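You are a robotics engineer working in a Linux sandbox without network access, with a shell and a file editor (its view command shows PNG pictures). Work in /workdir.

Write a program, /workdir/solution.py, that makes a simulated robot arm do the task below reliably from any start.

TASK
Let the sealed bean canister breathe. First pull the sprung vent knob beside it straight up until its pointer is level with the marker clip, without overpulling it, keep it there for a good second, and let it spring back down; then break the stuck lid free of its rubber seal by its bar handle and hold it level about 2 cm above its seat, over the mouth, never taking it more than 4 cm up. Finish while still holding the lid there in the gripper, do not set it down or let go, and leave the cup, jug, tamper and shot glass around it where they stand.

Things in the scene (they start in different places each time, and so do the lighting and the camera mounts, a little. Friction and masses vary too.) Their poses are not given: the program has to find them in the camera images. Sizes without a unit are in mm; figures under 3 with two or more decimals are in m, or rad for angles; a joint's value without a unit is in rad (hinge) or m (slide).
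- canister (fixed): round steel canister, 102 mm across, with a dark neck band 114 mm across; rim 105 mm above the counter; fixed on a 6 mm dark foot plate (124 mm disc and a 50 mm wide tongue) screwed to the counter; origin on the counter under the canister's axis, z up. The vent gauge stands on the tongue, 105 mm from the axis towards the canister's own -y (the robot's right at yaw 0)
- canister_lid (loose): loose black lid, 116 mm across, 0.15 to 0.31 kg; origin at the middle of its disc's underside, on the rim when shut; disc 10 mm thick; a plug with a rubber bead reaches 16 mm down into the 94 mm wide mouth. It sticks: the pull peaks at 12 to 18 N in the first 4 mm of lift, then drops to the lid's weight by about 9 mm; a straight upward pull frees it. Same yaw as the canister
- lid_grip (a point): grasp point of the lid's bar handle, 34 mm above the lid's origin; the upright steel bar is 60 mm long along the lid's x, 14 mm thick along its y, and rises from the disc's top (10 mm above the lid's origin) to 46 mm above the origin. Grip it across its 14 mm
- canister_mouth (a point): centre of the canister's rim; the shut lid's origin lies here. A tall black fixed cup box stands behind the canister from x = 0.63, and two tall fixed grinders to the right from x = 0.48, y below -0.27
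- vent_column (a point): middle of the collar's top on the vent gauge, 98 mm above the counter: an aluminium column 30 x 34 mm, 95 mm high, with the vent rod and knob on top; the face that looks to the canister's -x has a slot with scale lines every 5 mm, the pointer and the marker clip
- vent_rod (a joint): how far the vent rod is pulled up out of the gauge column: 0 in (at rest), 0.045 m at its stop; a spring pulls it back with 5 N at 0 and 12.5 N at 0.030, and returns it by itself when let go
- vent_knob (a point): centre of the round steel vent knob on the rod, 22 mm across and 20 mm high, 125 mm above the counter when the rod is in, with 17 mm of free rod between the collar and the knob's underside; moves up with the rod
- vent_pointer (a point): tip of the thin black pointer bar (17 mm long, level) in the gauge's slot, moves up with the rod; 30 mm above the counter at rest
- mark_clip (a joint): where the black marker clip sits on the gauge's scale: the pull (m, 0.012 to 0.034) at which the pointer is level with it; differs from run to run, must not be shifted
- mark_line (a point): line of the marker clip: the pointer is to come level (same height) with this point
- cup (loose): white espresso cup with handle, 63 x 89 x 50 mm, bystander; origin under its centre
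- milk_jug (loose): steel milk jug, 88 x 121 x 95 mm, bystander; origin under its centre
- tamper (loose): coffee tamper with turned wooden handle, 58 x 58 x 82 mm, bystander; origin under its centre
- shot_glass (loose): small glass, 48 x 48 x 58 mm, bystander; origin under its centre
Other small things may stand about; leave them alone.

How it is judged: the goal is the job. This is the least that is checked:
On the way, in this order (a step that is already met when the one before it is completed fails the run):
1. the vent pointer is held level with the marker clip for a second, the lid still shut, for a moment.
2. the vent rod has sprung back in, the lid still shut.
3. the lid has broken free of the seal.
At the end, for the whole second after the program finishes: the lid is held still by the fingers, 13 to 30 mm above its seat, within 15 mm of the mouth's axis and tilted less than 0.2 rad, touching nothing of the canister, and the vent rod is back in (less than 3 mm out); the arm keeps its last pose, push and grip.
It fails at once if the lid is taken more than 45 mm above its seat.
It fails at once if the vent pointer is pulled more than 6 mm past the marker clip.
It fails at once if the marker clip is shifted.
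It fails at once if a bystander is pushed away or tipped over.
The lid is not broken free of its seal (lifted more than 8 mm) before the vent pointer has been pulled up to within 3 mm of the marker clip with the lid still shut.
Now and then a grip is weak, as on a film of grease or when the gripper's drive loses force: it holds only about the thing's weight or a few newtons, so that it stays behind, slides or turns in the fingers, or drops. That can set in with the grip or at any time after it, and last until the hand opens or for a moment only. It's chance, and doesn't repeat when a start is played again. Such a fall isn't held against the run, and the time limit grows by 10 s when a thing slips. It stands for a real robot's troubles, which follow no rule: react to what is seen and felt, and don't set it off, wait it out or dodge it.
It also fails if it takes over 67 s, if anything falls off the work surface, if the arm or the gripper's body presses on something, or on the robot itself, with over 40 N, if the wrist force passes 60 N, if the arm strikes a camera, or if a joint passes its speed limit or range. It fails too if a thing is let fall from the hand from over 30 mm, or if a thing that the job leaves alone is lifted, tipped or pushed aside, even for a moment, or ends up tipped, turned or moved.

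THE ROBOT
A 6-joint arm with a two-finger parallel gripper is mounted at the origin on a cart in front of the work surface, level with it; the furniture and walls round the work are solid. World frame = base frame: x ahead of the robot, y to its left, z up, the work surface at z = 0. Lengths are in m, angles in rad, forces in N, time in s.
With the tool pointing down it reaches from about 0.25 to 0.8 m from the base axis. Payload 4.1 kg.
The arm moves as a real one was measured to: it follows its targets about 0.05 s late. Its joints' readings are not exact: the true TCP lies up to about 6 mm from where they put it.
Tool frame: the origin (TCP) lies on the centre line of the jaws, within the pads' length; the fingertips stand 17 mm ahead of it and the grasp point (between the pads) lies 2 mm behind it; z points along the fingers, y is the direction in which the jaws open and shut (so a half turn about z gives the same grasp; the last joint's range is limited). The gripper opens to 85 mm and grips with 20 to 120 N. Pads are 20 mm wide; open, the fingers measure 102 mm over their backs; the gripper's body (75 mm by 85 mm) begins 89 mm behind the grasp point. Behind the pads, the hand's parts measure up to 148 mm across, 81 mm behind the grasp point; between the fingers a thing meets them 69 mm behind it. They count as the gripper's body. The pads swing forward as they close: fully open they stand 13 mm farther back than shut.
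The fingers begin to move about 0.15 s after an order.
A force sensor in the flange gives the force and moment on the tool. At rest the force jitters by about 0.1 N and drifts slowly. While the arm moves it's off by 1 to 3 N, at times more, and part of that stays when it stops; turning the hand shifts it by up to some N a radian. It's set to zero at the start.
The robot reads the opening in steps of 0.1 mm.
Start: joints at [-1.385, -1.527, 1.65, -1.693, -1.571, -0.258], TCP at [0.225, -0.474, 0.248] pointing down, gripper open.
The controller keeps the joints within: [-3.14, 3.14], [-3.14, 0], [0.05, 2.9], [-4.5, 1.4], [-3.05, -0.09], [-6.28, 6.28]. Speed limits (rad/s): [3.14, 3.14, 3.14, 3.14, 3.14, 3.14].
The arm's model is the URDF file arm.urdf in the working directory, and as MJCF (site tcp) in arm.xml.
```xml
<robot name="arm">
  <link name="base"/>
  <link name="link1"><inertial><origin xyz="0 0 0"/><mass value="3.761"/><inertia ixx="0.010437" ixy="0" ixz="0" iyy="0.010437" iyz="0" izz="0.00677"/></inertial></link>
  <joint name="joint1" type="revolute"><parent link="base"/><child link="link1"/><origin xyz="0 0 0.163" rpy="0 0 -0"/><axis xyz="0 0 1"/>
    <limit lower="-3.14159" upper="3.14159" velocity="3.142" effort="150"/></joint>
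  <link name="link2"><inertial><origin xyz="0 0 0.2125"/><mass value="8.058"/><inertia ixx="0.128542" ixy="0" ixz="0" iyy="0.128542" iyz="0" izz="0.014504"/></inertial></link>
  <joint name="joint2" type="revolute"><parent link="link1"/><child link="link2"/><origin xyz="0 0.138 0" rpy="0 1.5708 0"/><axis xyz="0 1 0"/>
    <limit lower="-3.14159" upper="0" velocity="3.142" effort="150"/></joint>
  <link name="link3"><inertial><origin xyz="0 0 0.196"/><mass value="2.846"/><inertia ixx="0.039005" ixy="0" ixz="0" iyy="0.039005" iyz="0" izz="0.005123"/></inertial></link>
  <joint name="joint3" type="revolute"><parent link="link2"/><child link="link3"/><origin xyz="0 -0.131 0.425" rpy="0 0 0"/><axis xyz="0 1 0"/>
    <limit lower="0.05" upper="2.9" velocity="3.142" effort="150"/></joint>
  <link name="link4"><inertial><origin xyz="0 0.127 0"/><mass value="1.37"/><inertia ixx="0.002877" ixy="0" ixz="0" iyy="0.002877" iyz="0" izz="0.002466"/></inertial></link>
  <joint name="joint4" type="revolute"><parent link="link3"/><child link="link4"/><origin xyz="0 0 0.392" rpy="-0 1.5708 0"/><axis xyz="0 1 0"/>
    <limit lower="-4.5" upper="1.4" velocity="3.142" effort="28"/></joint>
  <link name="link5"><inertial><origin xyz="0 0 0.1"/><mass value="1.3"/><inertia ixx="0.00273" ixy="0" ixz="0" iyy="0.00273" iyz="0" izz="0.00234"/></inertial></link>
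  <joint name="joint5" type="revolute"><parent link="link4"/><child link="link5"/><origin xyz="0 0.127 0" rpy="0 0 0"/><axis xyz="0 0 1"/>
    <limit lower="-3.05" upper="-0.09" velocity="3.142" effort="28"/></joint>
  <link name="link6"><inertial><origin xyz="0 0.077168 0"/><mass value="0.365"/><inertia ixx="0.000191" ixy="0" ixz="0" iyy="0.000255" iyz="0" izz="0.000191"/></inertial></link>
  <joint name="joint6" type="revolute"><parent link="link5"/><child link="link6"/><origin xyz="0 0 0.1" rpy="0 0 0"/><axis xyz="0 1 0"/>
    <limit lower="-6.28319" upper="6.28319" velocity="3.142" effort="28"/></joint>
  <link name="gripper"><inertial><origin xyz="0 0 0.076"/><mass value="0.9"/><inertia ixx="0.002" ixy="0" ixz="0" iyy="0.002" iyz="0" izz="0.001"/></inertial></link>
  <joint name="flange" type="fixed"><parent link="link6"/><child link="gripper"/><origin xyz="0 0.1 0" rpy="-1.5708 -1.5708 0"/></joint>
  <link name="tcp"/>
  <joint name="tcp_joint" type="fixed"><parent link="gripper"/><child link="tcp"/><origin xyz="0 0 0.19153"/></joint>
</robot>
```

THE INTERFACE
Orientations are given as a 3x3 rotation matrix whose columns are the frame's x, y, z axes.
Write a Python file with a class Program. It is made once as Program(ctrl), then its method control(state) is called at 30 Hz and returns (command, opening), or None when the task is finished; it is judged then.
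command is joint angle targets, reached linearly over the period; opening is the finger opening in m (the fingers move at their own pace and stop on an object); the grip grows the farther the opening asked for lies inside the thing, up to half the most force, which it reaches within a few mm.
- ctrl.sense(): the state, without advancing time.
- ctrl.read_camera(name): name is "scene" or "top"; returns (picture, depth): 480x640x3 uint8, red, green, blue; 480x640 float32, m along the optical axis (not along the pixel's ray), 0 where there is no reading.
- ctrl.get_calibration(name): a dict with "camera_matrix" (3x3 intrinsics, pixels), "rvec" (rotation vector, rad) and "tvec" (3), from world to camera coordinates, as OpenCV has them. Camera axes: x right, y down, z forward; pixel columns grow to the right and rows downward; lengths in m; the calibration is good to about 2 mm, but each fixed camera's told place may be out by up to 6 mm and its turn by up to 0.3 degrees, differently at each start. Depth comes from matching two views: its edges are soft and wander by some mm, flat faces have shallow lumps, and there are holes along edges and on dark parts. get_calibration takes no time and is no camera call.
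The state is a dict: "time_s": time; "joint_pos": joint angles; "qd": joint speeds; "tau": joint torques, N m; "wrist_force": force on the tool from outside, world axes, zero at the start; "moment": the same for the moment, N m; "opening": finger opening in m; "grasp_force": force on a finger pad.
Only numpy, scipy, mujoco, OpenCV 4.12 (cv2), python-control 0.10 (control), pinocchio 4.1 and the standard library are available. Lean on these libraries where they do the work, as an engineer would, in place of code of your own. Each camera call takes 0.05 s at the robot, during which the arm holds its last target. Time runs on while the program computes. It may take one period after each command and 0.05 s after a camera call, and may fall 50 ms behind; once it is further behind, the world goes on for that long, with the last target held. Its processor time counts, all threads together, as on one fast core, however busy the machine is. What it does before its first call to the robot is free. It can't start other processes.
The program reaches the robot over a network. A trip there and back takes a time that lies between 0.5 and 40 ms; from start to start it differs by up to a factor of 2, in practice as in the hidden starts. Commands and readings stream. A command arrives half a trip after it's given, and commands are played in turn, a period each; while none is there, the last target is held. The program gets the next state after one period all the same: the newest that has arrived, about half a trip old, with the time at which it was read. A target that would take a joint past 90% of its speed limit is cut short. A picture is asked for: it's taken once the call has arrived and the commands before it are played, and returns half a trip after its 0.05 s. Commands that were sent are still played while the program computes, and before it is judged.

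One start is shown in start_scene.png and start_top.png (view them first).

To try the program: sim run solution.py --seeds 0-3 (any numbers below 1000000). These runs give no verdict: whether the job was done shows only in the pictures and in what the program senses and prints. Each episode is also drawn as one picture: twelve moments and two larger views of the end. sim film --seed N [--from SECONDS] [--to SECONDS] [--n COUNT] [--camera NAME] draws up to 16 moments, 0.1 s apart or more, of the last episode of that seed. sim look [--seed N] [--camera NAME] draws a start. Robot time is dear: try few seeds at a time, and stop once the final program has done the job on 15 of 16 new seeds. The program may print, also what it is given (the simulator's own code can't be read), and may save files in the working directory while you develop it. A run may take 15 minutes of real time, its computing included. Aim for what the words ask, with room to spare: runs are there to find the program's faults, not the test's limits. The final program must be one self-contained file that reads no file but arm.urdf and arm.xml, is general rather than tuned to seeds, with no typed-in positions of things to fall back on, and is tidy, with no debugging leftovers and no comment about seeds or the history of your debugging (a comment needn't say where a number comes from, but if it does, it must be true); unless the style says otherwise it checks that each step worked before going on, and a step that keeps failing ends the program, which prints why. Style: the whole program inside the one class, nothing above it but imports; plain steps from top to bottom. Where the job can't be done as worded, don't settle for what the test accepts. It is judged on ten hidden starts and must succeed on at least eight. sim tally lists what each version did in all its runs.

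View /workdir/start_scene.png

View /workdir/start_top.png

```bash
cd /workdir; ls -la; cat arm.xml; sim --help; sim run --help; sim look --help; sim film --help; nproc
```

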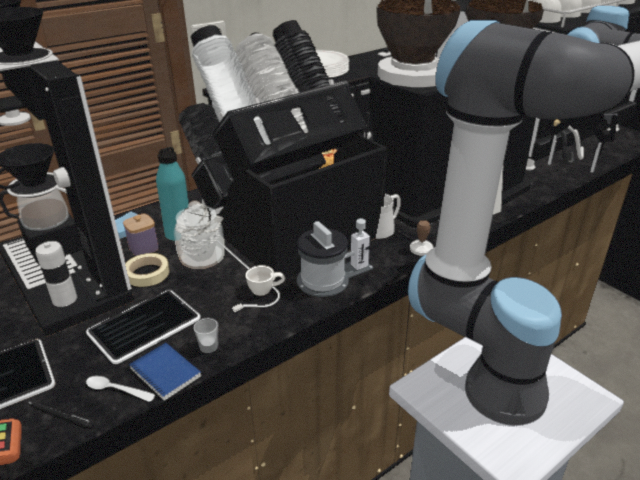

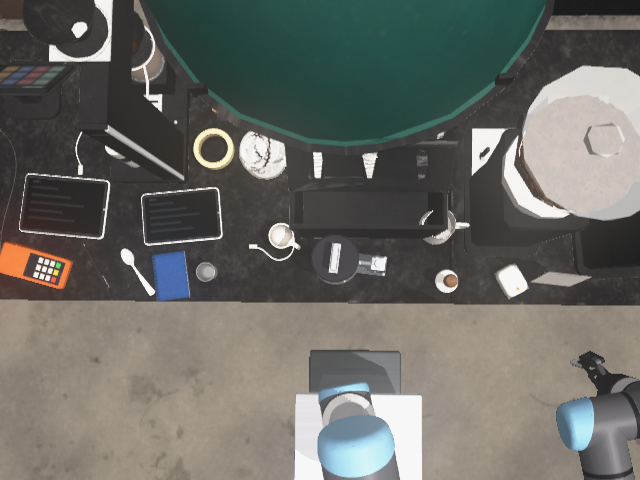

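```text
total 904
drwxr-xr-x  3 agent agent   4096 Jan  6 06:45 .
drwxr-xr-x 23 root  root    4096 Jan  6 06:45 ..
-rw-r--r--  1 agent agent   2854 Jan  1  1970 arm.urdf
-rw-r--r--  1 agent agent   1909 Jan  1  1970 arm.xml
drwxr-xr-x  2 agent agent   4096 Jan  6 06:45 pics
-rw-r--r--  1 agent agent 535363 Jan  1  1970 start_scene.png
-rw-r--r--  1 agent agent 366287 Jan  1  1970 start_top.png
<mujoco model="arm">
  <compiler angle="radian" eulerseq="XYZ"/>
  <worldbody>
    <body name="link1" pos="0 0 0.163" euler="0 0 -0">
      <joint name="joint1" axis="0 0 1" range="-3.14159 3.14159" armature="2.92"/>
      <inertial pos="0 0 0" mass="3.761" fullinertia="0.010437 0.010437 0.00677 0 0 0"/>
      <body name="link2" pos="0 0.138 0" euler="0 1.5708 0">
        <joint name="joint2" axis="0 1 0" range="-3.14159 0" armature="2.92"/>
        <inertial pos="0 0 0.2125" mass="8.058" fullinertia="0.128542 0.128542 0.014504 0 0 0"/>
        <body name="link3" pos="0 -0.131 0.425" euler="0 0 0">
          <joint name="joint3" axis="0 1 0" range="0.05 2.9" armature="2.59"/>
          <inertial pos="0 0 0.196" mass="2.846" fullinertia="0.039005 0.039005 0.005123 0 0 0"/>
          <body name="link4" pos="0 0 0.392" euler="-0 1.5708 0">
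            <joint name="joint4" axis="0 1 0" range="-4.5 1.4" armature="0.303"/>
            <inertial pos="0 0.127 0" mass="1.37" fullinertia="0.002877 0.002877 0.002466 0 0 0"/>
            <body name="link5" pos="0 0.127 0" euler="0 0 0">
              <joint name="joint5" axis="0 0 1" range="-3.05 -0.09" armature="0.298"/>
              <inertial pos="0 0 0.1" mass="1.3" fullinertia="0.00273 0.00273 0.00234 0 0 0"/>
              <body name="link6" pos="0 0 0.1" euler="0 0 0">
                <joint name="joint6" axis="0 1 0" range="-6.28319 6.28319" armature="0.292"/>
                <inertial pos="0 0.077168 0" mass="0.365" fullinertia="0.000191 0.000255 0.000191 0 0 0"/>
                <body name="gripper" pos="0 0.1 0" euler="-1.5708 -1.5708 0">
                  <inertial pos="0 0 0.076" mass="0.9" diaginertia="0.002 0.002 0.001"/>
                  <site name="tcp" pos="0 0 0.19153"/>
                </body>
              </body>
            </body>
          </body>
        </body>
      </body>
    </body>
  </worldbody>
</mujoco>usage: sim [-h] {run,look,film,tally} ...

positional arguments:
  {run,look,film,tally}

options:
  -h, --help            show this help message and exit
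usage: sim run [-h] [--seeds SEEDS] [--film] program

positional arguments:
  program

options:
  -h, --help     show this help message and exit
  --seeds SEEDS
  --film
usage: sim look [-h] [--seed SEED] [--camera CAMERA]

options:
  -h, --help       show this help message and exit
  --seed SEED
  --camera CAMERA
usage: sim film [-h] [--seed SEED] [--from START] [--to STOP] [--n N]
                [--camera CAMERA]

options:
  -h, --help       show this help message and exit
  --seed SEED
  --from START
  --to STOP
  --n N
  --camera CAMERA
4
```

```bash
cd /workdir; mkdir -p dev; cat > probe.py <<'E'
import numpy as np, time, os, pickle
class Program:
    def __init__(s, ctrl):
        d={}
        for n in ("scene","top"):
            d[n+"_cal"]=ctrl.get_calibration(n)
            fr=[ctrl.read_camera(n) for _ in range(10)]
            d[n+"_rgb"]=np.array([f[0] for f in fr]); d[n+"_d"]=np.array([f[1] for f in fr])
        d["state"]=ctrl.sense()
        k=len([f for f in os.listdir("/workdir/dev") if f.startswith("p")])
        nm="/workdir/dev/p%d_%d.pkl"%(k,int(abs(d["top_cal"]["tvec"][0])*1e6))
        pickle.dump(d,open(nm,"wb")); print(nm,d["state"],d["scene_cal"],d["top_cal"])
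    def control(s,st): return None
E
time sim run probe.py --seeds 0-3; ls dev pics
```

```text
seed 0: ran (2.88 s)
  peaks (forces smoothed over 0.04 s; joint_speed as a share of its limit): {'wrist_N': 0.03, 'joint_speed': 0.0}
  printed:
    /workdir/dev/p0_60284.pkl {'time_s': 1.5667, 'joint_pos': array([-1.3851  , -1.527108,  1.64958 , -1.6932  , -1.570776, -0.258096]), 'qd': array([-0.00038305, -0.00034817,  0.00085203, -0.00034108,  0.00033878,
            0.00027621]), 'tau': array([-9.03493309e-03, -2.51073913e+01, -2.29514482e+01, -2.50771703e+00,
           -8.93670464e-03,  1.39115174e-02]), 'wrist_force': array([ 0.0519178 , -0.11957714, -0.05343005]), 'moment': array([-0.00128023, -0.00381468, -0.00460951]), 'grasp_force': 0.0, 'opening': 0.085442} {'camera_matrix': array([[576.55260421,   0.        , 330.73794368],
           [  0.        , 576.55260421, 239.32196805],
           [  0.        ,   0.        ,   1.        ]]), 'rvec': array([ 1.02512836, -2.22829519,  1.17606268]), 'tvec': array([0.3366706 , 0.27369629, 1.0887557 ])} {'camera_matrix': array([[595.22120261,   0.        , 334.52059729],
           [  0.        , 595.22120261, 243.16108314],
           [  0.        ,   0.        ,   1.        ]]), 'rvec': array([ 2.18797215, -2.18199305,  0.08111047]), 'tvec': array([0.06028403, 0.52652234, 1.47070553])}
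seed 1: ran (3.05 s)
  peaks (forces smoothed over 0.04 s; joint_speed as a share of its limit): {'wrist_N': 0.03, 'joint_speed': 0.0}
  printed:
    /workdir/dev/p3_53595.pkl {'time_s': 1.7333, 'joint_pos': array([-1.385112, -1.527108,  1.649628, -1.6932  , -1.5708  , -0.258108]), 'qd': array([ 0.0004987 ,  0.00017397, -0.00099976,  0.00054179, -0.00090735,
            0.00035756]), 'tau': array([-3.35975290e-03, -2.51294776e+01, -2.29395986e+01, -2.50342986e+00,
           -1.15505459e-02,  9.82612826e-03]), 'wrist_force': array([0.1210905 , 0.15785017, 0.10953353]), 'moment': array([ 0.00515185, -0.00089065,  0.00419822]), 'grasp_force': 0.0, 'opening': 0.085442} {'camera_matrix': array([[576.55260421,   0.        , 330.73794368],
           [  0.        , 576.55260421, 239.32196805],
           [  0.        ,   0.        ,   1.        ]]), 'rvec': array([ 1.07692352, -2.20082023,  1.17624824]), 'tvec': array([0.37416739, 0.29066255, 1.08112306])} {'camera_matrix': array([[595.22120261,   0.        , 334.52059729],
           [  0.        , 595.22120261, 243.16108314],
           [  0.        ,   0.        ,   1.        ]]), 'rvec': array([ 2.1776623 , -2.21982934,  0.06070669]), 'tvec': array([0.05359509, 0.49088171, 1.47820414])}
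seed 2: ran (2.96 s)
  peaks (forces smoothed over 0.04 s; joint_speed as a share of its limit): {'wrist_N': 0.03, 'joint_speed': 0.0}
  printed:
    /workdir/dev/p2_64801.pkl {'time_s': 1.6417, 'joint_pos': array([-1.3851  , -1.52712 ,  1.649604, -1.693188, -1.5708  , -0.258096]), 'qd': array([ 0.0008617 , -0.00072547,  0.00016439, -0.00083709,  0.00021658,
           -0.00012669]), 'tau': array([ 8.72489561e-03, -2.51328892e+01, -2.29417502e+01, -2.50503880e+00,
            3.64907350e-03,  7.04037673e-03]), 'wrist_force': array([ 0.18853206, -0.12925393, -0.03377873]), 'moment': array([-0.00705939,  0.00682267, -0.00872866]), 'grasp_force': 0.0, 'opening': 0.085442} {'camera_matrix': array([[576.55260421,   0.        , 330.73794368],
           [  0.        , 576.55260421, 239.32196805],
           [  0.        ,   0.        ,   1.        ]]), 'rvec': array([ 1.07565486, -2.21198718,  1.1796775 ]), 'tvec': array([0.33573916, 0.28799285, 1.09342383])} {'camera_matrix': array([[595.22120261,   0.        , 334.52059729],
           [  0.        , 595.22120261, 243.16108314],
           [  0.        ,   0.        ,   1.        ]]), 'rvec': array([ 2.15115463, -2.21573816,  0.07271532]), 'tvec': array([0.06480163, 0.50903229, 1.49701746])}
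seed 3: ran (2.71 s)
  peaks (forces smoothed over 0.04 s; joint_speed as a share of its limit): {'wrist_N': 0.03, 'joint_speed': 0.0}
  printed:
    /workdir/dev/p1_54620.pkl {'time_s': 1.4, 'joint_pos': array([-1.3851  , -1.527108,  1.649592, -1.693188, -1.5708  , -0.258108]), 'qd': array([ 0.00062481,  0.00103965, -0.00077019,  0.00102752, -0.00011072,
           -0.00034926]), 'tau': array([ 1.63691551e-03, -2.51339065e+01, -2.29353961e+01, -2.50523913e+00,
            1.19099276e-02,  6.26354036e-03]), 'wrist_force': array([ 0.10020343, -0.02828204, -0.3272126 ]), 'moment': array([-0.00694238, -0.00447619,  0.00043943]), 'grasp_force': 0.0, 'opening': 0.085442} {'camera_matrix': array([[576.55260421,   0.        , 330.73794368],
           [  0.        , 576.55260421, 239.32196805],
           [  0.        ,   0.        ,   1.        ]]), 'rvec': array([ 1.10920187, -2.19540476,  1.19151193]), 'tvec': array([0.34894694, 0.30682351, 1.09202221])} {'camera_matrix': array([[595.22120261,   0.        , 334.52059729],
           [  0.        , 595.22120261, 243.16108314],
           [  0.        ,   0.        ,   1.        ]]), 'rvec': array([ 2.17745216, -2.20504068,  0.0597078 ]), 'tvec': array([0.05462003, 0.50477716, 1.4978603 ])}
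4 run
dev:
p0_60284.pkl
p1_54620.pkl
p2_64801.pkl
p3_53595.pkl

pics:

real	0m39.167s
user	0m0.038s
sys	0m0.008s
```

```bash
cd /workdir; cat > dev/v.py <<'E'
import pickle,glob,cv2,numpy as np
rows=[]
def proj(c,P):
    return cv2.projectPoints(np.array(P,float).reshape(-1,3),c['rvec'],c['tvec'],c['camera_matrix'],None)[0].reshape(-1,2)
for f in sorted(glob.glob('dev/p*.pkl')):
    d=pickle.load(open(f,'rb')); row=[]
    for n in('scene','top'):
        c=d[n+'_cal']; R=cv2.Rodrigues(c['rvec'])[0]; print(n,-R.T@c['tvec'])
        u,v=proj(c,[.52,-.03,.08])[0].astype(int)
        im=d[n+'_rgb'].mean(0)[v-60:v+60,u-70:u+70].astype(np.uint8)[...,::-1]
        D=d[n+'_d'][0]; K=c['camera_matrix']
        vv,uu=np.mgrid[:480,:640]
        P=(np.stack([(uu-K[0,2])/K[0,0]*D,(vv-K[1,2])/K[1,1]*D,D],-1)-c['tvec'])@R
        z=cv2.applyColorMap(np.clip((P[...,2]+.02)/.2*255,0,255).astype(np.uint8),cv2.COLORMAP_JET); z[D==0]=0
        row+=[im,z[v-60:v+60,u-70:u+70]]
    rows.append(np.hstack(row))
cv2.imwrite('dev/a.png',cv2.resize(np.vstack(rows),None,fx=3,fy=3,interpolation=cv2.INTER_NEAREST))
E
python3 dev/v.py
```

View /workdir/dev/a.png

```text
scene [-0.37515125  0.72644172  0.83975573]
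top [0.41796802 0.06365583 1.50502006]
scene [-0.37026322  0.73781788  0.8526119 ]
top [0.41926648 0.04501454 1.52432218]
scene [-0.3798162   0.72614175  0.8483479 ]
top [0.40401617 0.04544067 1.52940528]
scene [-0.35898014  0.74482656  0.84242488]
top [0.41774425 0.05296523 1.5005363 ]
```

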